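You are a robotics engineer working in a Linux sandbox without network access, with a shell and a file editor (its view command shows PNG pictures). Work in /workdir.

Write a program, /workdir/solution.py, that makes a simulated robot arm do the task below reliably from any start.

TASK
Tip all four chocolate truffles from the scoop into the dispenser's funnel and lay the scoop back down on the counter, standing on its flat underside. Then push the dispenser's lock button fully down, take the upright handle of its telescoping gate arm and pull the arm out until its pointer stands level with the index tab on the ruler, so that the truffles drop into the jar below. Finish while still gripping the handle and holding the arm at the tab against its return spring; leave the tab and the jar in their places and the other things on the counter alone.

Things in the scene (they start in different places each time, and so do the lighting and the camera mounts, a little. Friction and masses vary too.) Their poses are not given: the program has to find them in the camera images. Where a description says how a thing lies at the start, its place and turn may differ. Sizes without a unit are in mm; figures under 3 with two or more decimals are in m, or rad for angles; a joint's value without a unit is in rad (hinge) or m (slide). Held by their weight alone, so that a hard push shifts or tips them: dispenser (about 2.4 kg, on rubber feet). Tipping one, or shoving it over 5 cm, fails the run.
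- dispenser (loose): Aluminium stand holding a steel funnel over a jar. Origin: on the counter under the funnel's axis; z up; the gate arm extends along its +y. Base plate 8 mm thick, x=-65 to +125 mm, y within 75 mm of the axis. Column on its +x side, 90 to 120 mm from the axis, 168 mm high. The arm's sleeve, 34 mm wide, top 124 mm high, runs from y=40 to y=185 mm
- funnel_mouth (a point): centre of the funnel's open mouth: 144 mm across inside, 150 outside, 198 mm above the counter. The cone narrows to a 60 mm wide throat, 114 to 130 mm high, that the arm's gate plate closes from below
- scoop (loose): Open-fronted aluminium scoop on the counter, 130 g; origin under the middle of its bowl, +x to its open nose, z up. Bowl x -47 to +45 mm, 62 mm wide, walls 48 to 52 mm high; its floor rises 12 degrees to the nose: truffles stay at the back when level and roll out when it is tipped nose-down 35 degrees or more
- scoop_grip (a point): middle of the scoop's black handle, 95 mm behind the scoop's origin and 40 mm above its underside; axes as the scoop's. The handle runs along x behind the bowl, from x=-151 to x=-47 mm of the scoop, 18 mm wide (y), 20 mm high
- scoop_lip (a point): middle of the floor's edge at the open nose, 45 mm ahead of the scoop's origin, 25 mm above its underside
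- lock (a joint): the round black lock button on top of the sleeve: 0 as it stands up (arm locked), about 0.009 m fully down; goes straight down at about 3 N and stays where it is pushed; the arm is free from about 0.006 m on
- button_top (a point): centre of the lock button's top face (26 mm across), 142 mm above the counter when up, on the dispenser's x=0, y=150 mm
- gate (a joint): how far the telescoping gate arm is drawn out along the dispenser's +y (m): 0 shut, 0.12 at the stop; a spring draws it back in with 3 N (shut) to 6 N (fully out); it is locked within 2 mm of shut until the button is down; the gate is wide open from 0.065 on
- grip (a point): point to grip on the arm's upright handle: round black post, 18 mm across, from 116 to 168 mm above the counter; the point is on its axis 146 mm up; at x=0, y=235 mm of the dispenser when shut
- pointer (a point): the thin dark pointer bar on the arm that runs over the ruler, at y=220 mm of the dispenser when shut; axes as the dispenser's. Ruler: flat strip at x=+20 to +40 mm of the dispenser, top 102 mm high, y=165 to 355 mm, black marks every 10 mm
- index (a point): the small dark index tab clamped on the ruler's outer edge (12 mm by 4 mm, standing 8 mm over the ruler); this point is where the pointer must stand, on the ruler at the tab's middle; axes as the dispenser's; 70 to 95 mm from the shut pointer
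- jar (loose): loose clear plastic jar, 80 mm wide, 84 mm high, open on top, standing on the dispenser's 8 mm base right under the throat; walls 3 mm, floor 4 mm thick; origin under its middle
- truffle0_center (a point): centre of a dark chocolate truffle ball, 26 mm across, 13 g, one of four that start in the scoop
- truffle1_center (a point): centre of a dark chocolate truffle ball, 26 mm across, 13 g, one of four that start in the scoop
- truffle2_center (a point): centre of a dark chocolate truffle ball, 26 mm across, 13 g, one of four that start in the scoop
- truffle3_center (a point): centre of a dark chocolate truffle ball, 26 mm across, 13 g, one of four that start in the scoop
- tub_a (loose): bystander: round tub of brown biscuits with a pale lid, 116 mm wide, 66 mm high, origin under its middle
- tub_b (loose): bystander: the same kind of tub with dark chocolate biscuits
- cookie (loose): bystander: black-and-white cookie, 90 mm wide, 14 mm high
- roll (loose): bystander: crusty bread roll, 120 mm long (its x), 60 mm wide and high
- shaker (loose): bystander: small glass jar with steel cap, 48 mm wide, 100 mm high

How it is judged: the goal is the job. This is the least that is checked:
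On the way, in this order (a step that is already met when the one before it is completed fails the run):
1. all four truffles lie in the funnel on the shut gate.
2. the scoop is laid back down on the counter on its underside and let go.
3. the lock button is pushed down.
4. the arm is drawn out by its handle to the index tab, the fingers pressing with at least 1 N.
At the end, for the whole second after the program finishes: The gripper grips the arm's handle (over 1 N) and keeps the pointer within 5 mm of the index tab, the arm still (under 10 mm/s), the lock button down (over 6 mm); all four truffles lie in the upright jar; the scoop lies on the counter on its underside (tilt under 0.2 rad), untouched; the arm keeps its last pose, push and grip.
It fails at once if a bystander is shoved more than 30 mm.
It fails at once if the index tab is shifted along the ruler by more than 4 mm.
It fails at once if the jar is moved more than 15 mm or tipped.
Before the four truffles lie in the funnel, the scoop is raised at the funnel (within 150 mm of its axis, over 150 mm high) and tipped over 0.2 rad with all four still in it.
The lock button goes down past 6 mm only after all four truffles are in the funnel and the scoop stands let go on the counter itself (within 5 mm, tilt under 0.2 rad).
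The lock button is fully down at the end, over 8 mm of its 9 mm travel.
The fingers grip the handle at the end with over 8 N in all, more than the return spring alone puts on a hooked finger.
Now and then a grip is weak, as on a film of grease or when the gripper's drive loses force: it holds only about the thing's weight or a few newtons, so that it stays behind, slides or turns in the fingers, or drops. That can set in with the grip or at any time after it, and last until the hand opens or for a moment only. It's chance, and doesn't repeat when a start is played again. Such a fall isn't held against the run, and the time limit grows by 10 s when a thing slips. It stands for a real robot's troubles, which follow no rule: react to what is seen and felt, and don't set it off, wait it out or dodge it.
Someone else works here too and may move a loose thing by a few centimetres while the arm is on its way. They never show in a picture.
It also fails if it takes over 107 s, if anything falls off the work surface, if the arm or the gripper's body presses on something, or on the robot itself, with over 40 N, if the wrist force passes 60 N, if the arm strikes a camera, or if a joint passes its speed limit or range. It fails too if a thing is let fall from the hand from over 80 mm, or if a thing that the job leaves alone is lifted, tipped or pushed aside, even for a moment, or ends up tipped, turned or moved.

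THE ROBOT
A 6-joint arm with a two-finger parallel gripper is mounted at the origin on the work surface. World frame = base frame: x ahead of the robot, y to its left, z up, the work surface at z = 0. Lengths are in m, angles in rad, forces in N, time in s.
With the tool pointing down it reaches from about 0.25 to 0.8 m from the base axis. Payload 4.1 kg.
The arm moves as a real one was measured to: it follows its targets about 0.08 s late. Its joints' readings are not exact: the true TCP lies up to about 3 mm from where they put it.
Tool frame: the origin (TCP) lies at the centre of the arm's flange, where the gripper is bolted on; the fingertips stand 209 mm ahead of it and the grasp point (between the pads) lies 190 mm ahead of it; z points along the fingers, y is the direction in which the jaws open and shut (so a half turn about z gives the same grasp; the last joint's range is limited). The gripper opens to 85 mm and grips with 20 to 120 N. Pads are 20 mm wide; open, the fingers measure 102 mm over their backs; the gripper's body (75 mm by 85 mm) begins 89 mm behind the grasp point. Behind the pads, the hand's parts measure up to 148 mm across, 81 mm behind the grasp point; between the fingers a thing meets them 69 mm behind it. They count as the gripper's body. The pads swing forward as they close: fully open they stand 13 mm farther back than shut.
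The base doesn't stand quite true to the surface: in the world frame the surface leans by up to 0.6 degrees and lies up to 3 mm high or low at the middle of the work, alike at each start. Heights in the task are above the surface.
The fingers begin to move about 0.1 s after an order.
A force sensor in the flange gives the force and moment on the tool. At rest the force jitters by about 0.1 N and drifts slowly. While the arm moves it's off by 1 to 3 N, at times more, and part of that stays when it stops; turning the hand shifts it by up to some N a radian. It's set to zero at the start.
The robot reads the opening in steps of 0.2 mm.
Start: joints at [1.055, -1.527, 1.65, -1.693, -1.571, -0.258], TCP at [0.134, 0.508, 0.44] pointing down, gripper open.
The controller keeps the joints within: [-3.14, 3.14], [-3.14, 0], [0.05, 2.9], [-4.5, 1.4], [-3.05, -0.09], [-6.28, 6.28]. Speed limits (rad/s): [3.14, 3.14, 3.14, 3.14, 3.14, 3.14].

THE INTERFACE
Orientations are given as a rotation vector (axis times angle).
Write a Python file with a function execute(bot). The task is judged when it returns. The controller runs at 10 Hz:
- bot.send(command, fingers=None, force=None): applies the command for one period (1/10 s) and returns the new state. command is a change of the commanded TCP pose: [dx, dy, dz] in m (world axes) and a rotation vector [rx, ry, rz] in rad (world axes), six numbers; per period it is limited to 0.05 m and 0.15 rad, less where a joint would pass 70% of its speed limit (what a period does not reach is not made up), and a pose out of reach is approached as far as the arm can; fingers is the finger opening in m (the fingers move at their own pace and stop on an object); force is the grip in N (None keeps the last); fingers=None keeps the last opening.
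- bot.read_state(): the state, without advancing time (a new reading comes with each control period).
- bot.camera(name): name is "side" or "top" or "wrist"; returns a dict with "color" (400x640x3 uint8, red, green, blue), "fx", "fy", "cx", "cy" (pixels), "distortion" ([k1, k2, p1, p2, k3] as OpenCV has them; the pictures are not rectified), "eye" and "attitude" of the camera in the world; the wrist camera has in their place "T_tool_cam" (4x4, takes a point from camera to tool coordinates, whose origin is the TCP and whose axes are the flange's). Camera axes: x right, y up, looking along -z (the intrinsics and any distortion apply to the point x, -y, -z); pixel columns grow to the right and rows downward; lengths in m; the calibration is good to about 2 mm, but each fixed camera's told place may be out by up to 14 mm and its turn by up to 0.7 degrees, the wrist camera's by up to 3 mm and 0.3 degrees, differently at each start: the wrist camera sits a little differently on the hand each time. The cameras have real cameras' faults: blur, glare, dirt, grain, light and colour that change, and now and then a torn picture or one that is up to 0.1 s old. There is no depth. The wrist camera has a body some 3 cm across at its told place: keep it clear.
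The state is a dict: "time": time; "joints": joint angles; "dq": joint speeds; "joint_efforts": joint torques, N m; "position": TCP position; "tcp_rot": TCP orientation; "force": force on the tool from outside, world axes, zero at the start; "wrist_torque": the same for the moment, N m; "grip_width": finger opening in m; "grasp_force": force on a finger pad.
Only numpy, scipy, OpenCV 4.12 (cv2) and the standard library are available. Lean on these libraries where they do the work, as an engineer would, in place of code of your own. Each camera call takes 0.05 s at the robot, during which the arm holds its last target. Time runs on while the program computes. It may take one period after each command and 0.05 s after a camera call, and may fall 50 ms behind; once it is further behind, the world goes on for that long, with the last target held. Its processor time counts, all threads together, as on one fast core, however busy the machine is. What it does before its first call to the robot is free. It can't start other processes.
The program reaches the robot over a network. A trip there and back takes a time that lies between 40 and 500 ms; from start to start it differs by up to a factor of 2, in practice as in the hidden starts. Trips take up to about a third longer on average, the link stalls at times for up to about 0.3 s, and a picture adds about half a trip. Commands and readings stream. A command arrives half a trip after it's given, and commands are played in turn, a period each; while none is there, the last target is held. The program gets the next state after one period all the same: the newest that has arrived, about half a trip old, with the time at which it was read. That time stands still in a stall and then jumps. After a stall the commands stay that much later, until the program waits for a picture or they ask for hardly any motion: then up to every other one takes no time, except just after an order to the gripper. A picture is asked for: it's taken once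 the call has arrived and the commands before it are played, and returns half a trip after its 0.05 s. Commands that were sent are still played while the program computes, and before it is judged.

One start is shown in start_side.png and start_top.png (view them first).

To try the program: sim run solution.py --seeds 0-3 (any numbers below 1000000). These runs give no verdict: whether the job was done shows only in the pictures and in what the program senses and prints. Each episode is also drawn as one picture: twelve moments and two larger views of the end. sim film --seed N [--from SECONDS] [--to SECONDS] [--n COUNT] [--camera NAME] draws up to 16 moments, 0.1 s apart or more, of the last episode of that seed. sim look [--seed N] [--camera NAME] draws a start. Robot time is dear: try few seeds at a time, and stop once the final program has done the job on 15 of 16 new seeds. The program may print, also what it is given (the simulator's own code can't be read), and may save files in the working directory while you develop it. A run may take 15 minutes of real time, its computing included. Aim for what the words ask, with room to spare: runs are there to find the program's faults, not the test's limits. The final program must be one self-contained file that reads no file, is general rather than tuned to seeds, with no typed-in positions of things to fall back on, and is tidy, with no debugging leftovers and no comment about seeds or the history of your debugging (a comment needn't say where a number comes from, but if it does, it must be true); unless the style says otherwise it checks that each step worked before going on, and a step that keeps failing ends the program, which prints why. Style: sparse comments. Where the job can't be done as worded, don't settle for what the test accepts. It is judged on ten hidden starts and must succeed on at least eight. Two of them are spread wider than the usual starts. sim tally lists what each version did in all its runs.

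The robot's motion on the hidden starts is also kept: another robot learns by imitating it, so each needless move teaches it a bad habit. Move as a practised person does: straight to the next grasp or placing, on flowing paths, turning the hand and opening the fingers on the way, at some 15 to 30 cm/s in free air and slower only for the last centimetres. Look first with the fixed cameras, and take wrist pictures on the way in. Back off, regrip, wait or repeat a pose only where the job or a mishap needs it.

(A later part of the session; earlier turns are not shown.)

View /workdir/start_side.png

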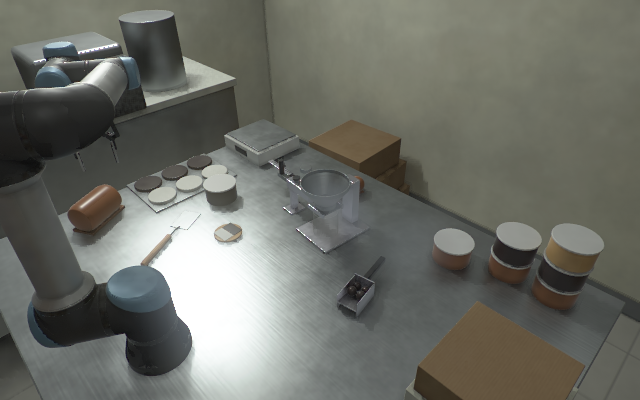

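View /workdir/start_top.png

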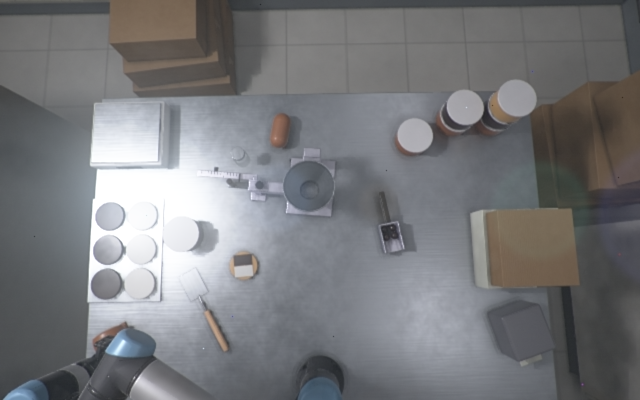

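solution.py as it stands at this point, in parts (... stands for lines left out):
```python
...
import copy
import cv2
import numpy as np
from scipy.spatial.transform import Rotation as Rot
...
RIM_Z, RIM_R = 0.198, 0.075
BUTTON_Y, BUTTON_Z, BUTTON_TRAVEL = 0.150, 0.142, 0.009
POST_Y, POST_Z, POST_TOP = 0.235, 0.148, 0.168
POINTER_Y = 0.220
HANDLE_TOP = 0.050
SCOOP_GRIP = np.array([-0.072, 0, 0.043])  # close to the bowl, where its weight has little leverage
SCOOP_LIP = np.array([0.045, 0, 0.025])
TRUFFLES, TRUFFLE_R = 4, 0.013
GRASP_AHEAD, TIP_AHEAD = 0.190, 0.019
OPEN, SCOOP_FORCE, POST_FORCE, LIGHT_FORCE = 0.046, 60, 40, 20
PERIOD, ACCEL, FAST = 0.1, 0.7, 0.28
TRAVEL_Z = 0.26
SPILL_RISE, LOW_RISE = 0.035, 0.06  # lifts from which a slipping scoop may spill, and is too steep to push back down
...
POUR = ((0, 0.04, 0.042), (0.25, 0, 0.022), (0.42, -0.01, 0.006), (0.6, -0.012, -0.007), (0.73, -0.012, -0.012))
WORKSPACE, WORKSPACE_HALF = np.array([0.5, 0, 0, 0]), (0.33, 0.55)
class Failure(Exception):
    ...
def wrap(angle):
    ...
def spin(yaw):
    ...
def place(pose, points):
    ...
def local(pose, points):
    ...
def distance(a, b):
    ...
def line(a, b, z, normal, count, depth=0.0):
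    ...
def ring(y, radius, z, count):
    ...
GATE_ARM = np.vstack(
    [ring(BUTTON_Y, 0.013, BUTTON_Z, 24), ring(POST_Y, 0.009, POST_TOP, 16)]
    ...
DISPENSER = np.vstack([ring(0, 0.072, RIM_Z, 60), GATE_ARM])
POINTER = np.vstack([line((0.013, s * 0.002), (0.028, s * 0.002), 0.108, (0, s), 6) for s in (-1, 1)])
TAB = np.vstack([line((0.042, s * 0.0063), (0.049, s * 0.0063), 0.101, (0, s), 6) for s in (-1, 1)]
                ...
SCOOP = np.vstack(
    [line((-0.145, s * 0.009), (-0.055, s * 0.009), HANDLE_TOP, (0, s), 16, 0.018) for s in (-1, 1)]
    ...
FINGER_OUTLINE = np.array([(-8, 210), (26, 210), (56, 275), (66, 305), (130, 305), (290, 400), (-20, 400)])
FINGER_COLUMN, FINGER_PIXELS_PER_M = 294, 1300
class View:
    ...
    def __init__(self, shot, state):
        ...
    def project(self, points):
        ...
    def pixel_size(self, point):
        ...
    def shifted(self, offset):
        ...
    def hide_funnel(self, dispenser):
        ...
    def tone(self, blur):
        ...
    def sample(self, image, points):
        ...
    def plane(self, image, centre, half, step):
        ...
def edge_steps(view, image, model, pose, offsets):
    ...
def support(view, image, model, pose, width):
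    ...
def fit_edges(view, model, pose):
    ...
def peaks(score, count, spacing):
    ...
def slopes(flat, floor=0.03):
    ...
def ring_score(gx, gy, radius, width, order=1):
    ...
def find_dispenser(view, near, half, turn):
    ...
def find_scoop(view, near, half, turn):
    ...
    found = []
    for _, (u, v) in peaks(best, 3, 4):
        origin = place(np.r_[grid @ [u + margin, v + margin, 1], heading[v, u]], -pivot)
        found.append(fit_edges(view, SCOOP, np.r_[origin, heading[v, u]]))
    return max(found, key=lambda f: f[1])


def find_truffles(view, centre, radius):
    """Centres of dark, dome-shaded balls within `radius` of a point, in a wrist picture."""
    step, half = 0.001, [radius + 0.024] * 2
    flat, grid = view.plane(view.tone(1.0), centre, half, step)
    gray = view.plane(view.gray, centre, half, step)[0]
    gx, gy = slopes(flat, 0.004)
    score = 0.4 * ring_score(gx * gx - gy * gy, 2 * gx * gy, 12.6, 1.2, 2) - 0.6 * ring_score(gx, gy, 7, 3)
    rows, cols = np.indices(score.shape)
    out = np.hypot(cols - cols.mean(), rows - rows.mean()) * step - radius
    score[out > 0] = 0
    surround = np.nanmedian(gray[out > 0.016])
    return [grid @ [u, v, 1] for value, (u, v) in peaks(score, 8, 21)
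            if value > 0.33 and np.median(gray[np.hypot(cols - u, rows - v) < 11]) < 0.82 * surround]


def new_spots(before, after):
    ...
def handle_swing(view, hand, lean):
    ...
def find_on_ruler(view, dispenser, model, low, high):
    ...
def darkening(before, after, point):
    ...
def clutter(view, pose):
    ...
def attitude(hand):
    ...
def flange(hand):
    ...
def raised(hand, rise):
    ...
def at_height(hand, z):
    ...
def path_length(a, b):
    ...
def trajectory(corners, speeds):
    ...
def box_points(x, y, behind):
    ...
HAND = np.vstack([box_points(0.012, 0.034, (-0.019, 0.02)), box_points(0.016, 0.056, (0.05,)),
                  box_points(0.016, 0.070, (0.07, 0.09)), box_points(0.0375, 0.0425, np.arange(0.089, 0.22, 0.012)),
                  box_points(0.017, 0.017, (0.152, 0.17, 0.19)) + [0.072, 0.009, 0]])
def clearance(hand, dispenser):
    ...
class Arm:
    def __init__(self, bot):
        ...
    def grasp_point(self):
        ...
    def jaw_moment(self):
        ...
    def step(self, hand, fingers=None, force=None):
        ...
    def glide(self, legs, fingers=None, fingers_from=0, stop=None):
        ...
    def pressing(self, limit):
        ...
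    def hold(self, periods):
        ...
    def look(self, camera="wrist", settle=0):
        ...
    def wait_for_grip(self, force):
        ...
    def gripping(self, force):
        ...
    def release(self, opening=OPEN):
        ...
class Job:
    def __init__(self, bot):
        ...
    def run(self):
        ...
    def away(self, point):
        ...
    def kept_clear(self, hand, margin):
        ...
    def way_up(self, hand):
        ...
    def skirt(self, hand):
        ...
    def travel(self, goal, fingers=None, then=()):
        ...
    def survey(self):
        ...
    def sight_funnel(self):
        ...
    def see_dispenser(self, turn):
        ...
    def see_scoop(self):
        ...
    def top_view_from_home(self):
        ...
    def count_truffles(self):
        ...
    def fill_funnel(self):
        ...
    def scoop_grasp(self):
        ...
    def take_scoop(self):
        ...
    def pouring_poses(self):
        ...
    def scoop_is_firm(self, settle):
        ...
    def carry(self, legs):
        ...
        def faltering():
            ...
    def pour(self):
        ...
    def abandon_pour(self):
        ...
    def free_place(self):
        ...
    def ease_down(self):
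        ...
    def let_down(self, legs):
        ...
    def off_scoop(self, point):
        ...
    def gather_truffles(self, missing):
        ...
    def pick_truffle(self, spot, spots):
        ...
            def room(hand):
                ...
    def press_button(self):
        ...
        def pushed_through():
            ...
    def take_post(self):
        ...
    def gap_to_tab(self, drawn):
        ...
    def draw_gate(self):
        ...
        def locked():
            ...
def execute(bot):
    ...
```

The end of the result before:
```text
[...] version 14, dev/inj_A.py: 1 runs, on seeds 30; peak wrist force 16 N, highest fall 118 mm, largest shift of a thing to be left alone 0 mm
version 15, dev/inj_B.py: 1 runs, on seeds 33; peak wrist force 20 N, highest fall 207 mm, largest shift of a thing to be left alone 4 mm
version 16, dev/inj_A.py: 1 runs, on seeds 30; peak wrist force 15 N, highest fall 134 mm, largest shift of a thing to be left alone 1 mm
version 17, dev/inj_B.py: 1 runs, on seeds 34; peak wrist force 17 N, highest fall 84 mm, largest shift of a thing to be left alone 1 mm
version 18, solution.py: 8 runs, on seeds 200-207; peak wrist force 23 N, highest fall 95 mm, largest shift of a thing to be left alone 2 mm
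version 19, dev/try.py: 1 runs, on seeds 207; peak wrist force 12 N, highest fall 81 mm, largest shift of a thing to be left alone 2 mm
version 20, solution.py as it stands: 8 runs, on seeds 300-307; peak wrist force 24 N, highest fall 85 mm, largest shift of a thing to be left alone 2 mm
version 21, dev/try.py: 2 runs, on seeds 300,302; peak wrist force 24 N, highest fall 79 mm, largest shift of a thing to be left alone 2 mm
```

```bash
cd /workdir && sed -n 267,582p solution.py
```

```text
def new_spots(before, after):
    """Places on the counter where a truffle-sized dark spot shows in the second picture only."""
    step, scores = 0.0025, []
    for view in (before, after):
        flat, grid = view.plane(view.tone(0.6), place(WORKSPACE, [0, 0, TRUFFLE_R]), WORKSPACE_HALF, step)
        scores.append(ring_score(*slopes(flat, 0.05), TRUFFLE_R / step, 0.9))
    fresh = np.where(scores[1] - cv2.dilate(scores[0], np.ones((5, 5))) > 0.2, scores[1], 0)
    return [grid @ [*at, 1] for value, at in peaks(fresh, 10, 8) if value > 0.45]


def handle_swing(view, hand, lean):
    """By how much the held scoop has swung nose-down in the fingers; infinite if its handle is not seen."""
    swings = np.arange(-0.24, 1.0, 0.04)
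    swing, shift, along, side, out = np.meshgrid(swings, np.linspace(-0.004, 0.004, 17), np.linspace(0.03, 0.073, 8),
                                                 (-1, 1), (-0.0006, 0.0006), indexing="ij")
    top, c, s = HANDLE_TOP - 0.004 - SCOOP_GRIP[2], np.cos(swing), np.sin(swing)
    points = np.stack([along * c - top * s, shift + side * (0.0088 + out), along * s + top * c], axis=-1)
    frame = Rot.from_euler("ZY", [hand[3], hand[4] - lean]).as_matrix()
    tones = view.sample(view.tone(0.8), points @ frame.T + hand[:3])
    score = np.nan_to_num(np.tanh(np.diff(tones) / 0.3)).mean(axis=(2, 3, 4)).max(axis=1)
    return swings[score.argmax()] if score.max() > 0.2 else np.inf


def find_on_ruler(view, dispenser, model, low, high):
    """The dispenser's y, between two limits, at which an edge model fits best; None if it fits nowhere."""
    ys, image = np.arange(low, high, 0.0002), view.tone(0.8)
    points = model[:, None, :3] + model[:, None, 3:6] * np.array([[-0.0016], [0.0016]])
    tones = view.sample(image, place(dispenser, points + np.outer(ys, [0, 1, 0])[:, None, None]))
    sides = np.nan_to_num(np.tanh(np.diff(tones) / 0.4)).reshape(len(ys), -1, 6).mean(axis=2)
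    score = np.convolve(sides.mean(axis=1) + sides.min(axis=1), np.ones(9) / 18, "same")
    return ys[score.argmax()] if score.max() > 0.22 else None


def darkening(before, after, point):
    """The share of its brightness that a truffle-sized spot near a point has lost between two fixed pictures."""
    pixel = after.pixel_size(point)
    half, near = int(0.07 / pixel), int(0.03 / pixel)
    size, centre = (2 * half + 1,) * 2, tuple(map(float, after.project(point)))
    old, new = (cv2.getRectSubPix(view.gray, size, centre) + 10 for view in (before, after))
    ratio = cv2.GaussianBlur(new / old, (0, 0), 0.8 * TRUFFLE_R / pixel)
    return 1 - ratio[half - near:half + near + 1, half - near:half + near + 1].min() / np.median(ratio)


def clutter(view, pose):
    """The strength of the picture's edges on the patch of counter that a scoop laid at the pose would need."""
    x, y = np.meshgrid(np.linspace(-0.18, 0.10, 94), np.linspace(-0.06, 0.06, 41))
    tones = view.sample(view.tone(1.5), place(pose, np.dstack([x, y, np.zeros_like(x)])))
    return np.percentile(np.nan_to_num(np.hypot(*np.gradient(tones)), nan=1.0), 99)


# ---------------------------------------------------------------- motion

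def attitude(hand):
    return Rot.from_euler("ZYX", [hand[3], hand[4], np.pi])


def flange(hand):
    yaw, pitch = hand[..., 3], hand[..., 4]
    back = np.stack([np.cos(yaw) * np.sin(pitch), np.sin(yaw) * np.sin(pitch), np.cos(pitch)], axis=-1)
    return hand[..., :3] + GRASP_AHEAD * back


def raised(hand, rise):
    return hand + [0, 0, rise, 0, 0]


def at_height(hand, z):
    return raised(hand, z - hand[2])


def path_length(a, b):
    moves = [b[..., :3] - a[..., :3], flange(b) - flange(a), 0.24 * (b[..., 3:5] - a[..., 3:5])]
    return np.max([np.linalg.norm(move, axis=-1) for move in moves], axis=0) + 1e-9


def trajectory(corners, speeds):
    """From rest to rest through the corners with rounded bends: per period, the hand pose and its leg's number."""
    corners = np.c_[corners, np.arange(len(corners))]
    legs = path_length(corners[:-1], corners[1:])
    cuts = np.r_[0, np.minimum(0.08, np.minimum(legs[:-1], legs[1:]) / 2), 0]
    path, limit, u = [corners[:1]], [[0.0]], np.linspace(0, 1, 21)[1:, None]
    for i, (a, b) in enumerate(zip(corners, corners[1:])):
        start, end = a + (b - a) * cuts[i] / legs[i], b + (a - b) * cuts[i + 1] / legs[i]
        path.append(start + (end - start) * u)
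        limit.append(np.full(len(u), speeds[i]))
        if i + 1 < len(legs):
            onward = b + (corners[i + 2] - b) * cuts[i + 1] / legs[i + 1]
            path.append((1 - u) ** 2 * end + 2 * u * (1 - u) * b + u ** 2 * onward)
            bend = np.linalg.norm((end + onward - 2 * b)[:3]) + 1e-12
            cornering = max(cuts[i + 1] * np.sqrt(1.5 * ACCEL / bend), 0.01)
            limit.append(np.minimum(np.linspace(speeds[i], speeds[i + 1], len(u)), cornering))
    path, speed = np.vstack(path), np.concatenate(limit)
    steps, speed[-1] = path_length(path[:-1], path[1:]), 0
    for i in range(len(steps)):
        speed[i + 1] = min(speed[i + 1], np.sqrt(speed[i] ** 2 + 2 * ACCEL * steps[i]))
    for i in reversed(range(len(steps))):
        speed[i] = min(speed[i], np.sqrt(speed[i + 1] ** 2 + 2 * ACCEL * steps[i]))
    times = np.r_[0, np.cumsum(2 * steps / (speed[:-1] + speed[1:]))]
    ticks = np.linspace(0, times[-1], int(times[-1] / PERIOD) + 2)[1:]
    rows = np.stack([np.interp(ticks, times, column) for column in path.T], axis=1)
    return [(row[:5], min(int(row[5]), len(legs) - 1)) for row in rows]


def box_points(x, y, behind):
    return np.array([(a, b, -c) for a in np.linspace(-x, x, 3) for b in np.linspace(-y, y, 5) for c in behind])


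# The half-open hand about the grasp point, in tool axes: fingers, their links, the body and the camera.
HAND = np.vstack([box_points(0.012, 0.034, (-0.019, 0.02)), box_points(0.016, 0.056, (0.05,)),
                  box_points(0.016, 0.070, (0.07, 0.09)), box_points(0.0375, 0.0425, np.arange(0.089, 0.22, 0.012)),
                  box_points(0.017, 0.017, (0.152, 0.17, 0.19)) + [0.072, 0.009, 0]])


def clearance(hand, dispenser):
    """Distance from the hand to the dispenser's funnel, jar, column and gate arm."""
    p = local(dispenser, attitude(hand).apply(HAND) + hand[:3])
    radius, z = np.hypot(p[:, 0], p[:, 1]), p[:, 2]
    foot, flare = np.array([0.040, 0.130]), np.array([RIM_R - 0.040, RIM_Z - 0.130])
    wall = foot + np.clip((np.c_[radius, z] - foot) @ flare / (flare @ flare), 0, 1)[:, None] * flare
    cone = np.hypot(np.maximum(radius - wall[:, 0], 0), z - wall[:, 1]) * ((radius > wall[:, 0]) | (z > RIM_Z))
    boxes = [((0.09, 0, 0.084), (0.03, 0.026, 0.084)), ((0, 0, 0.065), (0.04, 0.04, 0.065)),
             ((0.015, 0.20, 0.084), (0.04, 0.16, 0.084))]
    return min(cone.min(), *(np.linalg.norm(np.maximum(abs(p - c) - h, 0), axis=1).min() for c, h in boxes))


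class Arm:
    def __init__(self, bot):
        self.bot, self.state = bot, bot.read_state()
        self.tcp, self.turn = np.array(self.state["position"]), Rot.from_rotvec(self.state["tcp_rot"])
        self.hand = np.r_[self.grasp_point(), self.turn.as_euler("ZYX")[:2]]

    def grasp_point(self):
        return self.state["position"] + Rot.from_rotvec(self.state["tcp_rot"]).apply([0, 0, GRASP_AHEAD])

    def jaw_moment(self):
        return Rot.from_rotvec(self.state["tcp_rot"]).apply([0, 1, 0]) @ self.state["wrist_torque"]

    def step(self, hand, fingers=None, force=None):
        tcp, turn = flange(hand), attitude(hand)
        command = np.r_[tcp - self.tcp, (turn * self.turn.inv()).as_rotvec()]
        self.state = self.bot.send(command, fingers=fingers, force=force)
        self.hand, self.tcp, self.turn = np.array(hand), tcp, turn

    def glide(self, legs, fingers=None, fingers_from=0, stop=None):
        """Flow through (pose, speed) legs; returns the legs that are left if `stop` cuts the move short."""
        for hand, leg in trajectory([self.hand] + [pose for pose, _ in legs], [speed for _, speed in legs]):
            self.step(hand, fingers if leg >= fingers_from else None)
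            fingers = None if leg >= fingers_from else fingers
            if stop and stop():
                return legs[leg:]
        return []

    def pressing(self, limit):
        """A test for whether the upward force on the hand has grown by `limit` since now."""
        rest = self.state["force"][2]
        return lambda: self.state["force"][2] - rest > limit

    def hold(self, periods):
        for _ in range(periods):
            self.step(self.hand)

    def look(self, camera="wrist", settle=0):
        self.hold(settle)
        shot = self.bot.camera(camera)
        self.state = self.bot.read_state()
        return View(shot, self.state)

    def wait_for_grip(self, force):
        """Whether the closing fingers come to press on something."""
        touches = 0
        for _ in range(10):
            touches += self.state["grasp_force"] > 0.5
            if self.state["grip_width"] < 0.008 or self.state["grasp_force"] > 0.7 * force or touches > 4:
                break
            self.hold(1)
        return self.gripping(force)

    def gripping(self, force):
        return self.state["grip_width"] > 0.008 and self.state["grasp_force"] > 0.5 * force

    def release(self, opening=OPEN):
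        self.step(self.hand, opening)
        for _ in range(8):
            if self.state["grip_width"] > opening - 0.012 and self.state["grasp_force"] < 1:
                break
            self.hold(1)


# ---------------------------------------------------------------- the job

class Job:
    def __init__(self, bot):
        self.arm = Arm(bot)
        self.home = self.arm.hand

    def run(self):
        self.survey()
        self.sight_funnel()
        self.scoop[:3] -= self.top_error
        self.fill_funnel()
        self.press_button()
        self.draw_gate()

    def away(self, point):
        return (point[:2] - self.dispenser[:2]) / distance(point, self.dispenser)

    def kept_clear(self, hand, margin):
        hand = np.array(hand)
        while clearance(hand, self.dispenser) < margin:
            hand[:2] += 0.004 * self.away(hand)
        return hand

    def way_up(self, hand):
        return [self.kept_clear(raised(hand, rise), gap) for rise, gap in ((0.04, 0.012), (0.075, 0.02), (0.11, 0.025))]

    def skirt(self, hand):
        """Where a path at travelling height may bend down to the hand pose without cutting into the funnel."""
        corner = at_height(hand, TRAVEL_Z)
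        corner[:2] -= 0.6 * max(distance(hand, self.dispenser) - 0.21, 0) * self.away(hand)
        return corner

    def travel(self, goal, fingers=None, then=()):
        """Go to a hand pose: up from the counter, then straight, or over the dispenser if it is in the way."""
        start, corners = self.arm.hand, []
        if start[2] < 0.11:
            corners = [raised(start, 0.02), *self.way_up(start)]
            start = corners[-1]
        if min(clearance(hand, self.dispenser) for hand in np.linspace(start, goal, 16)) < 0.019:
            corners += [self.skirt(end) for end in (start, goal) if end[2] < TRAVEL_Z - 0.02]
        self.arm.glide([(pose, FAST) for pose in corners + [goal]] + list(then), fingers)

    def survey(self):
        self.first_view = view = self.arm.look("top")
        for spare in ("top", "side", None):
            self.dispenser, seen = find_dispenser(view, WORKSPACE, WORKSPACE_HALF, np.pi)
            self.scoop, also_seen = find_scoop(view.hide_funnel(self.dispenser), WORKSPACE, WORKSPACE_HALF, np.pi)
            if seen > 0.42 and also_seen > 0.38:
                break
            if spare is None:
                raise Failure("the fixed cameras do not show the dispenser and the scoop")
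            view = self.arm.look(spare)
        self.dispenser[2] = self.scoop[2] = 0
        self.dispenser_from_top = self.dispenser.copy()

    def sight_funnel(self):
        """Correct the fixed camera's estimate with a wrist picture on the way to the scoop."""
        grasp = self.scoop_grasp()
        over = np.r_[self.dispenser[:2] + 0.08 * self.away(grasp), 0.29, grasp[3] / 2, 0]
        over[:3] -= spin(over[3]) @ [0.03, 0, 0]
        self.travel(over, OPEN)
        self.dispenser[:3] = self.see_dispenser(0)[0][:3]
        self.top_error = (self.dispenser_from_top - self.dispenser)[:3]

    def see_dispenser(self, turn):
        for _ in range(3):
            view = self.arm.look(settle=1)
            pose, seen = find_dispenser(view, self.dispenser, (0.06, 0.06), turn)
            if seen > 0.42:
                return pose, view
        raise Failure("the wrist camera does not show the dispenser")

    def see_scoop(self):
        for _ in range(3):
            self.travel(self.way_up(self.scoop_grasp())[-1], OPEN)
            for _ in range(2):
                view = self.arm.look(settle=1).hide_funnel(self.dispenser)
                pose, seen = find_scoop(view, self.scoop, (0.06, 0.06), 0.48)
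                if seen > 0.5:
                    self.scoop = pose
                    return
            self.scoop, seen = find_scoop(self.top_view_from_home(), WORKSPACE, WORKSPACE_HALF, np.pi)
            if seen < 0.36:
                break
        raise Failure("the scoop is not to be seen standing on the counter")

    def top_view_from_home(self):
        self.travel(self.home)
        return self.arm.look("top").shifted(-self.top_error).hide_funnel(self.dispenser)

    def count_truffles(self):
        """Count them in the funnel, from other sides too if some seem missing; updates the dispenser's pose."""
        count = 0
        for x, y in ((-0.005, 0.085), (0.0, 0.02), (-0.04, 0.05)):
            self.travel(np.r_[place(self.dispenser, [x, y, 0.28]), wrap(self.dispenser[3]), 0])
            self.dispenser, view = self.see_dispenser(0.21)
            count = max(count, len(find_truffles(view, place(self.dispenser, [0, 0, 0.135]), 0.026)))
            if count >= TRUFFLES:
                break
        return count

    def fill_funnel(self):
        vain_searches = 0
        for _ in range(5):
            if not self.take_scoop():
                continue
            if not self.pour():
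                print("The scoop stayed behind: gripping again.")
                continue
            count = self.count_truffles()
            if count >= TRUFFLES:
                return
            print(f"{count} truffles are seen in the funnel: looking for the others.")
            vain_searches += not self.gather_truffles(TRUFFLES - count)
            if vain_searches > 1:
                raise Failure("truffles are missing from the funnel and none can be picked off the counter")
        raise Failure("could not get all four truffles into the funnel")

    def scoop_grasp(self):
        """The hand on the scoop's handle, leaning along it only as far as the funnel asks."""
        point, yaw = place(self.scoop, SCOOP_GRIP), wrap(self.scoop[3] - np.pi)
        options = [np.r_[point, yaw, lean] for lean in (0, -0.1, 0.1, -0.2, 0.2, -0.3, 0.3, -0.4, 0.4)]
        return max(options, key=lambda hand: min(clearance(hand, self.dispenser), 0.02))

    def take_scoop(self):
        arm = self.arm
        self.see_scoop()
```

```bash
cd /workdir && cat > dev/t_c.py <<'E'
import sys,glob,pickle;sys.path.insert(0,'.')
from solution import *
def scores(view, centre, radius):
    step, half = 0.001, [radius + 0.024] * 2
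    flat, grid = view.plane(view.tone(1.0), centre, half, step)
    gray = view.plane(view.gray, centre, half, step)[0]
    gx, gy = slopes(flat, 0.004)
    score = 0.4 * ring_score(gx * gx - gy * gy, 2 * gx * gy, 12.6, 1.2, 2) - 0.6 * ring_score(gx, gy, 7, 3)
    rows, cols = np.indices(score.shape)
    out = np.hypot(cols - cols.mean(), rows - rows.mean()) * step - radius
    score[out > 0] = 0
    surround = np.nanmedian(gray[out > 0.016])
    return [(value,np.median(gray[np.hypot(cols - u, rows - v) < 11])/surround,u,v) for value, (u, v) in peaks(score, 5, 21)],gray
if __name__=='__main__':
  ims=[]
  for f in ['data/run_165403_956.pkl','data/run_165216_708.pkl']:
    log,pics=pickle.load(open(f,'rb'))
    d,a=find_dispenser(View(*pics[0][1:]),WORKSPACE,WORKSPACE_HALF,np.pi);d[2]=0
    for i,(n,s,st) in enumerate(pics):
        if n!='wrist' or st['position'][2]<0.45: continue
        v=View(s,st);p,a=find_dispenser(v,d,(.06,.06),.21)
        if a<.42: continue
        r,g=scores(v,place(p,[0,0,.135]),.026)
        print(f,i,round(st['time'],1),' '.join('%.2f/%.2f'%x[:2] for x in r))
        im=cv2.resize(s['color'][...,::-1],None,fx=.75,fy=.75)
        g=cv2.cvtColor(cv2.resize(np.nan_to_num(g),(300,300)).clip(0,255).astype(np.uint8),cv2.COLOR_GRAY2BGR)
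        for x in r: cv2.circle(g,(x[2]*3,x[3]*3),39,(0,0,255))
        ims.append(np.hstack([im,g]))
  ims=ims[:4]+ims[-4:]
  cv2.imwrite('dev/z.png',np.vstack([np.hstack(ims[i:i+2]) for i in range(0,8,2)]))
E
python3 dev/t_c.py
```

View /workdir/dev/z.png

```text
data/run_165403_956.pkl 1 3.7 0.42/1.82 0.34/1.67 0.16/1.58 0.00/0.93 0.00/0.97
data/run_165403_956.pkl 9 17.7 0.65/0.54 0.60/0.68 0.54/0.96 0.53/0.82 0.00/0.95
data/run_165403_956.pkl 10 18.7 0.67/0.50 0.61/0.55 0.57/0.87 0.57/0.63 0.00/0.97
data/run_165403_956.pkl 11 19.7 0.58/0.73 0.53/0.97 0.53/0.83 0.46/1.04 0.00/1.02
data/run_165403_956.pkl 19 39.0 0.65/0.57 0.57/0.70 0.52/0.86 0.50/0.97 0.00/0.96
data/run_165403_956.pkl 20 40.0 0.67/0.50 0.63/0.55 0.57/0.63 0.56/0.86 0.00/0.97
data/run_165403_956.pkl 21 40.9 0.57/0.73 0.53/0.98 0.52/0.83 0.46/1.04 0.00/1.02
data/run_165216_708.pkl 1 3.8 0.46/1.34 0.36/1.38 0.22/1.03 0.02/0.94 0.00/1.20
data/run_165216_708.pkl 8 19.0 0.64/0.72 0.63/0.67 0.58/0.86 0.54/0.69 0.00/1.14
data/run_165216_708.pkl 9 20.1 0.68/0.61 0.66/0.61 0.60/0.71 0.57/0.60 0.00/1.33
```

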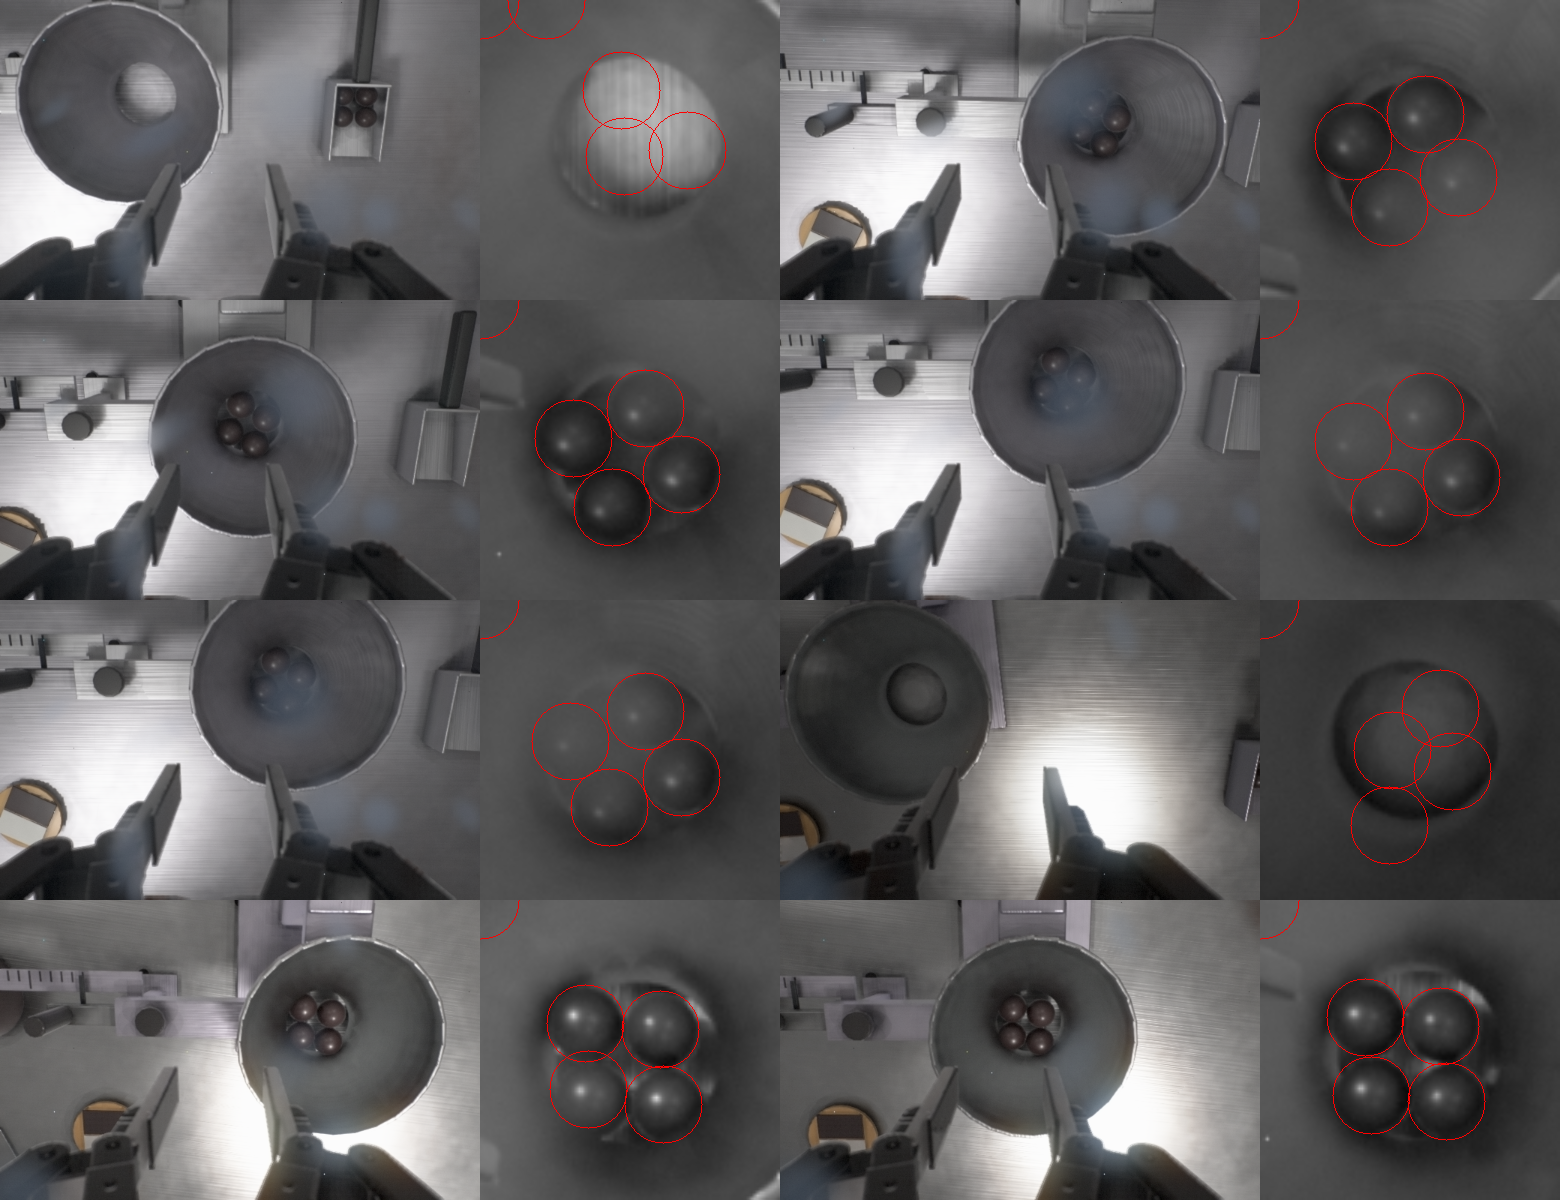

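```bash
cd /workdir && cat > dev/t_c2.py <<'E'
import sys;sys.path.insert(0,'dev')
from t_c import *
out=[]
for f in sorted(glob.glob('data/run_*')):
    log,pics=pickle.load(open(f,'rb'))
    d,a=find_dispenser(View(*pics[0][1:]),WORKSPACE,WORKSPACE_HALF,np.pi);d[2]=0
    for i,(n,s,st) in enumerate(pics):
        if n!='wrist' or st['position'][2]<0.45: continue
        v=View(s,st);p,a=find_dispenser(v,d,(.06,.06),.21)
        if a<.42: continue
        out.append((f,i,s,st,p))
        r,g=scores(v,place(p,[0,0,.135]),.026)
        print(f[9:-4],i,round(st['time'],1),' '.join('%.2f/%.2f'%x[:2] for x in r if x[0]>0.1))
pickle.dump(out,open('dev/funnels.pkl','wb'))
E
python3 dev/t_c2.py
```

```text
142932_716 1 3.6 0.35/1.21 0.32/1.41 0.28/1.46
142932_716 7 18.3 0.68/0.64 0.60/0.46 0.59/0.62 0.57/0.51
144260_945 1 3.8 0.59/1.02 0.40/1.16
144260_945 6 16.4 0.59/0.56 0.59/0.64 0.57/0.62 0.55/0.56
144275_39 1 4.1 0.58/1.24 0.45/1.34
144275_39 6 16.9 0.67/0.56 0.60/0.53 0.50/0.34 0.47/0.35
144288_411 1 3.4 0.45/1.87 0.35/1.89 0.12/1.11
144288_411 6 18.0 0.65/0.53 0.64/0.62 0.56/0.45 0.49/0.55
144292_22 1 3.9 0.53/1.37 0.39/0.91
144292_22 6 17.8 0.64/0.53 0.59/0.52 0.46/0.41 0.44/0.38
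144766_454 1 3.6 0.51/1.76 0.43/1.83 0.18/1.35
144766_454 6 16.5 0.67/0.62 0.66/0.59 0.64/0.57 0.61/0.47
144784_107 1 3.7 0.43/1.26 0.32/1.11 0.11/1.25
144784_107 6 17.1 0.64/0.42 0.60/0.58 0.60/0.51 0.59/0.60
144792_134 1 4.2 0.53/1.22 0.27/1.10
144792_134 6 17.7 0.59/0.48 0.54/0.45 0.51/0.55 0.47/0.53 0.12/0.82
144798_107 1 3.7 0.53/1.47 0.40/1.00 0.19/1.36
144798_107 6 18.6 0.66/0.59 0.65/0.61 0.64/0.61 0.60/0.51
145013_357 1 3.8 0.70/1.19
145013_357 6 16.8 0.64/0.60 0.63/0.53 0.60/0.59 0.59/0.46
145029_51 1 3.6 0.42/1.61 0.33/1.49 0.27/1.14
145029_51 6 17.0 0.65/0.59 0.60/0.61 0.58/0.60 0.54/0.53
145050_54 1 4.0 0.37/1.88 0.26/1.69 0.22/1.35
145050_54 6 17.1 0.68/0.62 0.64/0.62 0.64/0.46 0.63/0.42
145064_253 6 18.9 0.47/1.31 0.35/1.11 0.23/0.78
149640_253 1 3.9 0.60/1.28 0.28/0.84
149640_253 8 16.8 0.69/0.37 0.64/0.54 0.60/0.51 0.55/0.56 0.13/0.82
149658_898 1 4.1 0.68/1.34 0.21/0.85
149658_898 8 17.4 0.63/0.43 0.61/0.53 0.61/0.55 0.60/0.41
149661_796 1 3.7 0.62/1.07 0.50/0.93
149661_796 8 17.4 0.66/0.53 0.63/0.52 0.63/0.57 0.54/0.40
150075_39 1 4.1 0.62/1.25 0.50/1.34
150075_39 8 17.2 0.66/0.47 0.58/0.59 0.54/0.45 0.49/0.35
150076_945 1 3.7 0.62/1.04 0.52/1.20
150076_945 8 16.6 0.65/0.66 0.58/0.64 0.56/0.56 0.48/0.52
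150083_411 1 3.5 0.47/1.84 0.36/1.85 0.15/1.23
150083_411 8 17.8 0.66/0.57 0.61/0.58 0.56/0.46 0.53/0.55 0.13/0.88
150094_22 1 3.9 0.50/1.36 0.42/0.92 0.12/1.09
150094_22 8 18.0 0.60/0.50 0.55/0.53 0.53/0.49 0.37/0.37 0.21/0.74
150665_820 1 4.0 0.42/1.68 0.39/1.63
150665_820 8 17.7 0.62/0.45 0.60/0.43 0.56/0.36 0.50/0.41 0.23/0.87
150676_446 1 3.6 0.53/1.41 0.48/1.39 0.11/1.23
150676_446 8 18.5 0.66/0.46 0.63/0.49 0.56/0.49 0.55/0.52
150685_556 1 4.1 0.43/1.47 0.41/1.51 0.22/1.35
150685_556 8 18.4 0.67/0.65 0.64/0.64 0.62/0.64 0.56/0.68
151024_649 1 3.9 0.65/1.36 0.37/1.04
151024_649 8 17.2 0.66/0.70 0.62/0.57 0.59/0.71 0.58/0.68
151085_428 1 3.9 0.55/1.30 0.35/1.09 0.14/1.17
151085_428 8 18.9 0.56/0.64 0.54/0.69 0.54/0.61 0.43/0.62 0.18/0.72
151128_923 1 3.9 0.54/1.86 0.30/1.62 0.13/1.26
151128_923 11 21.5 0.69/0.62 0.64/0.63 0.61/0.54 0.55/0.46
152038_243 1 4.2 0.54/1.27 0.49/1.26 0.15/0.94
152038_243 8 17.8 0.66/0.52 0.60/0.53 0.59/0.52 0.58/0.54
152039_601 1 3.7 0.54/1.46 0.37/0.93 0.28/1.38
152039_601 8 17.4 0.67/0.50 0.60/0.45 0.59/0.48 0.54/0.36
152043_111 1 3.5 0.61/1.23 0.16/0.85
152043_111 8 17.1 0.65/0.55 0.61/0.61 0.61/0.60 0.56/0.62 0.18/0.79
152123_158 1 3.6 0.54/1.92 0.37/1.87 0.12/1.55 0.12/1.14
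152123_158 11 21.3 0.68/0.54 0.65/0.57 0.65/0.57 0.64/0.59
154889_984 1 4.0 0.43/0.86 0.38/1.08 0.20/nan
154889_984 5 17.1 0.40/1.30 0.33/0.99 0.20/1.25
154889_984 6 17.5 0.40/1.31 0.33/0.98 0.19/1.25
154889_984 7 17.9 0.39/1.30 0.32/0.99 0.20/1.25
154889_984 20 84.5 0.62/0.37 0.60/0.53 0.51/0.58 0.48/0.56
154889_984 22 91.4 0.62/0.36 0.59/0.53 0.51/0.57 0.48/0.53
155405_697 1 3.5 0.48/1.97 0.48/1.97 0.11/1.77 0.11/1.61
155405_697 10 28.1 0.62/0.50 0.62/0.50 0.58/0.47 0.54/0.38
155405_697 12 33.9 0.62/0.48 0.60/0.51 0.59/0.49 0.53/0.38
157586_822 1 3.7 0.57/1.32 0.46/1.23
158723_230 1 4.0 0.53/2.05 0.44/2.04 0.20/1.84 0.14/2.06
158723_230 8 22.0 0.60/1.69 0.39/1.63
158723_230 9 22.3 0.60/1.66 0.37/1.61 0.11/1.02
158723_230 19 56.9 0.66/0.52 0.63/0.60 0.50/1.41
158723_230 20 57.2 0.63/0.52 0.63/0.61 0.47/1.42
158723_230 29 84.5 0.66/0.60 0.60/0.48 0.58/0.61 0.30/0.89
158723_230 30 84.9 0.67/0.63 0.62/0.52 0.60/0.59 0.27/0.86
158723_230 32 91.3 0.66/0.62 0.60/0.61 0.60/0.50 0.29/0.89
158723_230 33 91.7 0.67/0.62 0.61/0.49 0.60/0.60 0.29/0.86
160410_822 1 3.7 0.55/1.33 0.47/1.19
160410_822 8 18.0 0.46/1.62 0.40/1.66
160410_822 20 64.0 0.65/0.40 0.60/0.44 0.50/0.48 0.47/0.53 0.27/0.92
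160896_195 1 3.8 0.56/1.27 0.38/1.21 0.22/0.92 0.11/0.94
160896_195 12 27.1 0.70/0.63 0.68/0.46 0.61/0.53 0.60/0.59
163273_672 1 3.6 0.65/1.23 0.31/0.81
163273_672 11 21.2 0.67/0.42 0.58/0.47 0.57/0.46 0.54/0.45
165216_708 1 3.8 0.46/1.34 0.36/1.38 0.22/1.03
165216_708 8 19.0 0.64/0.72 0.63/0.67 0.58/0.86 0.54/0.69
165216_708 9 20.1 0.68/0.61 0.66/0.61 0.60/0.71 0.57/0.60
165403_956 1 3.7 0.42/1.82 0.34/1.67 0.16/1.58
165403_956 9 17.7 0.65/0.54 0.60/0.68 0.54/0.96 0.53/0.82
165403_956 10 18.7 0.67/0.50 0.61/0.55 0.57/0.87 0.57/0.63
165403_956 11 19.7 0.58/0.73 0.53/0.97 0.53/0.83 0.46/1.04
165403_956 19 39.0 0.65/0.57 0.57/0.70 0.52/0.86 0.50/0.97
165403_956 20 40.0 0.67/0.50 0.63/0.55 0.57/0.63 0.56/0.86
165403_956 21 40.9 0.57/0.73 0.53/0.98 0.52/0.83 0.46/1.04
```

```bash
cd /workdir && cp solution.py dev/v20.py && python3 - <<'E'
s=open('solution.py').read()
old='''    return [grid @ [u, v, 1] for value, (u, v) in peaks(score, 8, 21)
            if value > 0.33 and np.median(gray[np.hypot(cols - u, rows - v) < 11]) < 0.82 * surround]
'''
new='''    domes = [(grid @ [u, v, 1], value, np.median(gray[np.hypot(cols - u, rows - v) < 11]) / surround)
             for value, (u, v) in peaks(score, 8, 21)]
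    dark = [point for point, value, shade in domes if value > 0.33 and shade < 0.82]
    paled = [point for point, value, shade in domes if value > 0.42 and 0.82 <= shade < 1.15]  # by dirt on the lens
    return dark + paled if dark else []
'''
assert old in s
s=s.replace(old,new)
old='((-0.005, 0.085), (0.0, 0.02), (-0.04, 0.05))'
assert old in s
s=s.replace(old,'((-0.005, 0.085), (0.0, 0.02), (-0.035, 0.105))')
open('solution.py','w').write(s)
E
cat > dev/t_c3.py <<'E'
import sys,pickle;sys.path.insert(0,'.');sys.path.insert(0,'dev')
from solution import *
import v20
print([(f[9:-4],i,len(find_truffles(View(s,st),place(p,[0,0,.135]),.026))) for f,i,s,st,p in pickle.load(open('dev/funnels.pkl','rb'))])
for f in ['154889_984','158723_230','160410_822','165403_956','157586_822']:
    log,pics=pickle.load(open('data/run_%s.pkl'%f,'rb'))
    for i,(n,s,st) in enumerate(pics):
        if n=='wrist' and abs(st['position'][2]-.315)<.006:
            v=View(s,st);c=np.r_[st['position'][:2],.013]
            print(f,i,len(v20.find_truffles(v,c,.09)),len(find_truffles(v,c,.09)))
E
python3 dev/t_c3.py; awk 'length>120' solution.py
```

```text
[('142932_716', 1, 0), ('142932_716', 7, 4), ('144260_945', 1, 0), ('144260_945', 6, 4), ('144275_39', 1, 0), ('144275_39', 6, 4), ('144288_411', 1, 0), ('144288_411', 6, 4), ('144292_22', 1, 0), ('144292_22', 6, 4), ('144766_454', 1, 0), ('144766_454', 6, 4), ('144784_107', 1, 0), ('144784_107', 6, 4), ('144792_134', 1, 0), ('144792_134', 6, 4), ('144798_107', 1, 0), ('144798_107', 6, 4), ('145013_357', 1, 0), ('145013_357', 6, 4), ('145029_51', 1, 0), ('145029_51', 6, 4), ('145050_54', 1, 0), ('145050_54', 6, 4), ('145064_253', 6, 0), ('149640_253', 1, 0), ('149640_253', 8, 4), ('149658_898', 1, 0), ('149658_898', 8, 4), ('149661_796', 1, 0), ('149661_796', 8, 4), ('150075_39', 1, 0), ('150075_39', 8, 4), ('150076_945', 1, 0), ('150076_945', 8, 4), ('150083_411', 1, 0), ('150083_411', 8, 4), ('150094_22', 1, 0), ('150094_22', 8, 4), ('150665_820',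 1, 0), ('150665_820', 8, 4), ('150676_446', 1, 0), ('150676_446', 8, 4), ('150685_556', 1, 0), ('150685_556', 8, 4), ('151024_649', 1, 0), ('151024_649', 8, 4), ('151085_428', 1, 0), ('151085_428', 8, 4), ('151128_923', 1, 0), ('151128_923', 11, 4), ('152038_243', 1, 0), ('152038_243', 8, 4), ('152039_601', 1, 0), ('152039_601', 8, 4), ('152043_111', 1, 0), ('152043_111', 8, 4), ('152123_158', 1, 0), ('152123_158', 11, 4), ('154889_984', 1, 0), ('154889_984', 5, 0), ('154889_984', 6, 0), ('154889_984', 7, 0), ('154889_984', 20, 4), ('154889_984', 22, 4), ('155405_697', 1, 0), ('155405_697', 10, 4), ('155405_697', 12, 4), ('157586_822', 1, 0), ('158723_230', 1, 0), ('158723_230', 8, 0), ('158723_230', 9, 0), ('158723_230', 19, 2), ('158723_230', 20, 2), ('158723_230', 29, 3), ('158723_230', 30, 3), ('158723_230', 32, 3), ('158723_230', 33, 3), ('160410_822', 1, 0), ('160410_822', 8, 0), ('160410_822', 20, 4), ('160896_195', 1, 0), ('160896_195', 12, 4), ('163273_672', 1, 0), ('163273_672', 11, 4), ('165216_708', 1, 0), ('165216_708', 8, 4), ('165216_708', 9, 4), ('165403_956', 1, 0), ('165403_956', 9, 4), ('165403_956', 10, 4), ('165403_956', 11, 4), ('165403_956', 19, 4), ('165403_956', 20, 4), ('165403_956', 21, 4)]
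154889_984 10 3 3
154889_984 11 3 3
154889_984 12 2 2
154889_984 13 1 1
158723_230 11 2 2
158723_230 12 1 3
158723_230 22 1 1
160410_822 10 4 4
160410_822 11 2 3
160410_822 12 1 1
160410_822 13 1 1
```

```bash
cd /workdir && python3 - <<'E'
s=open('solution.py').read()
s=s.replace('''def find_truffles(view, centre, radius):
    """Centres of dark, dome-shaded balls within `radius` of a point, in a wrist picture."""''','''def find_truffles(view, centre, radius, palest=0.0):
    """Centres of dark, dome-shaded balls near a point; beside them, clear domes paled by lens dirt up to `palest`."""''')
s=s.replace('''0.82 <= shade < 1.15]  # by dirt on the lens''','''0.82 <= shade < palest]''')
s=s.replace('''[0, 0, 0.135]), 0.026)))''','''[0, 0, 0.135]), 0.026, palest=1.15)))''')
open('solution.py','w').write(s)
E
sed -i 's/\[0,0,.135\]),.026)/[0,0,.135]),.026,1.15)/' dev/t_c3.py; python3 dev/t_c3.py | tail -12 | cut -c1-100; python3 dev/t_c3.py | head -1 | tail -c 330; awk 'length>120' solution.py; grep -n palest solution.py; sim run solution.py --seeds 300
```

```text
[('142932_716', 1, 0), ('142932_716', 7, 4), ('144260_945', 1, 0), ('144260_945', 6, 4), ('144275_39
154889_984 10 3 3
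154889_984 11 3 3
154889_984 12 2 2
154889_984 13 1 1
158723_230 11 2 2
158723_230 12 1 1
158723_230 22 1 1
160410_822 10 4 4
160410_822 11 2 2
160410_822 12 1 1
160410_822 13 1 1
_822', 20, 4), ('160896_195', 1, 0), ('160896_195', 12, 4), ('163273_672', 1, 0), ('163273_672', 11, 4), ('165216_708', 1, 0), ('165216_708', 8, 4), ('165216_708', 9, 4), ('165403_956', 1, 0), ('165403_956', 9, 4), ('165403_956', 10, 4), ('165403_956', 11, 4), ('165403_956', 19, 4), ('165403_956', 20, 4), ('165403_956', 21, 4)]
252:def find_truffles(view, centre, radius, palest=0.0):
253:    """Centres of dark, dome-shaded balls near a point; beside them, clear domes paled by lens dirt up to `palest`."""
266:    paled = [point for point, value, shade in domes if value > 0.42 and 0.82 <= shade < palest]
555:            count = max(count, len(find_truffles(view, place(self.dispenser, [0, 0, 0.135]), 0.026, palest=1.15)))
seed 300: ran (24.24 s, 0.13 s of it while the program computed)
  peaks (forces smoothed over 0.04 s; joint_speed as a share of its limit): {'wrist_N': 18.66, 'joint_speed': 0.43}
  printed:
    Done: the truffles are in the jar, the pointer 1.4 mm from the tab.
seed 300 drawn, picture: /workdir/pics/film_62_300.png
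1 run
```

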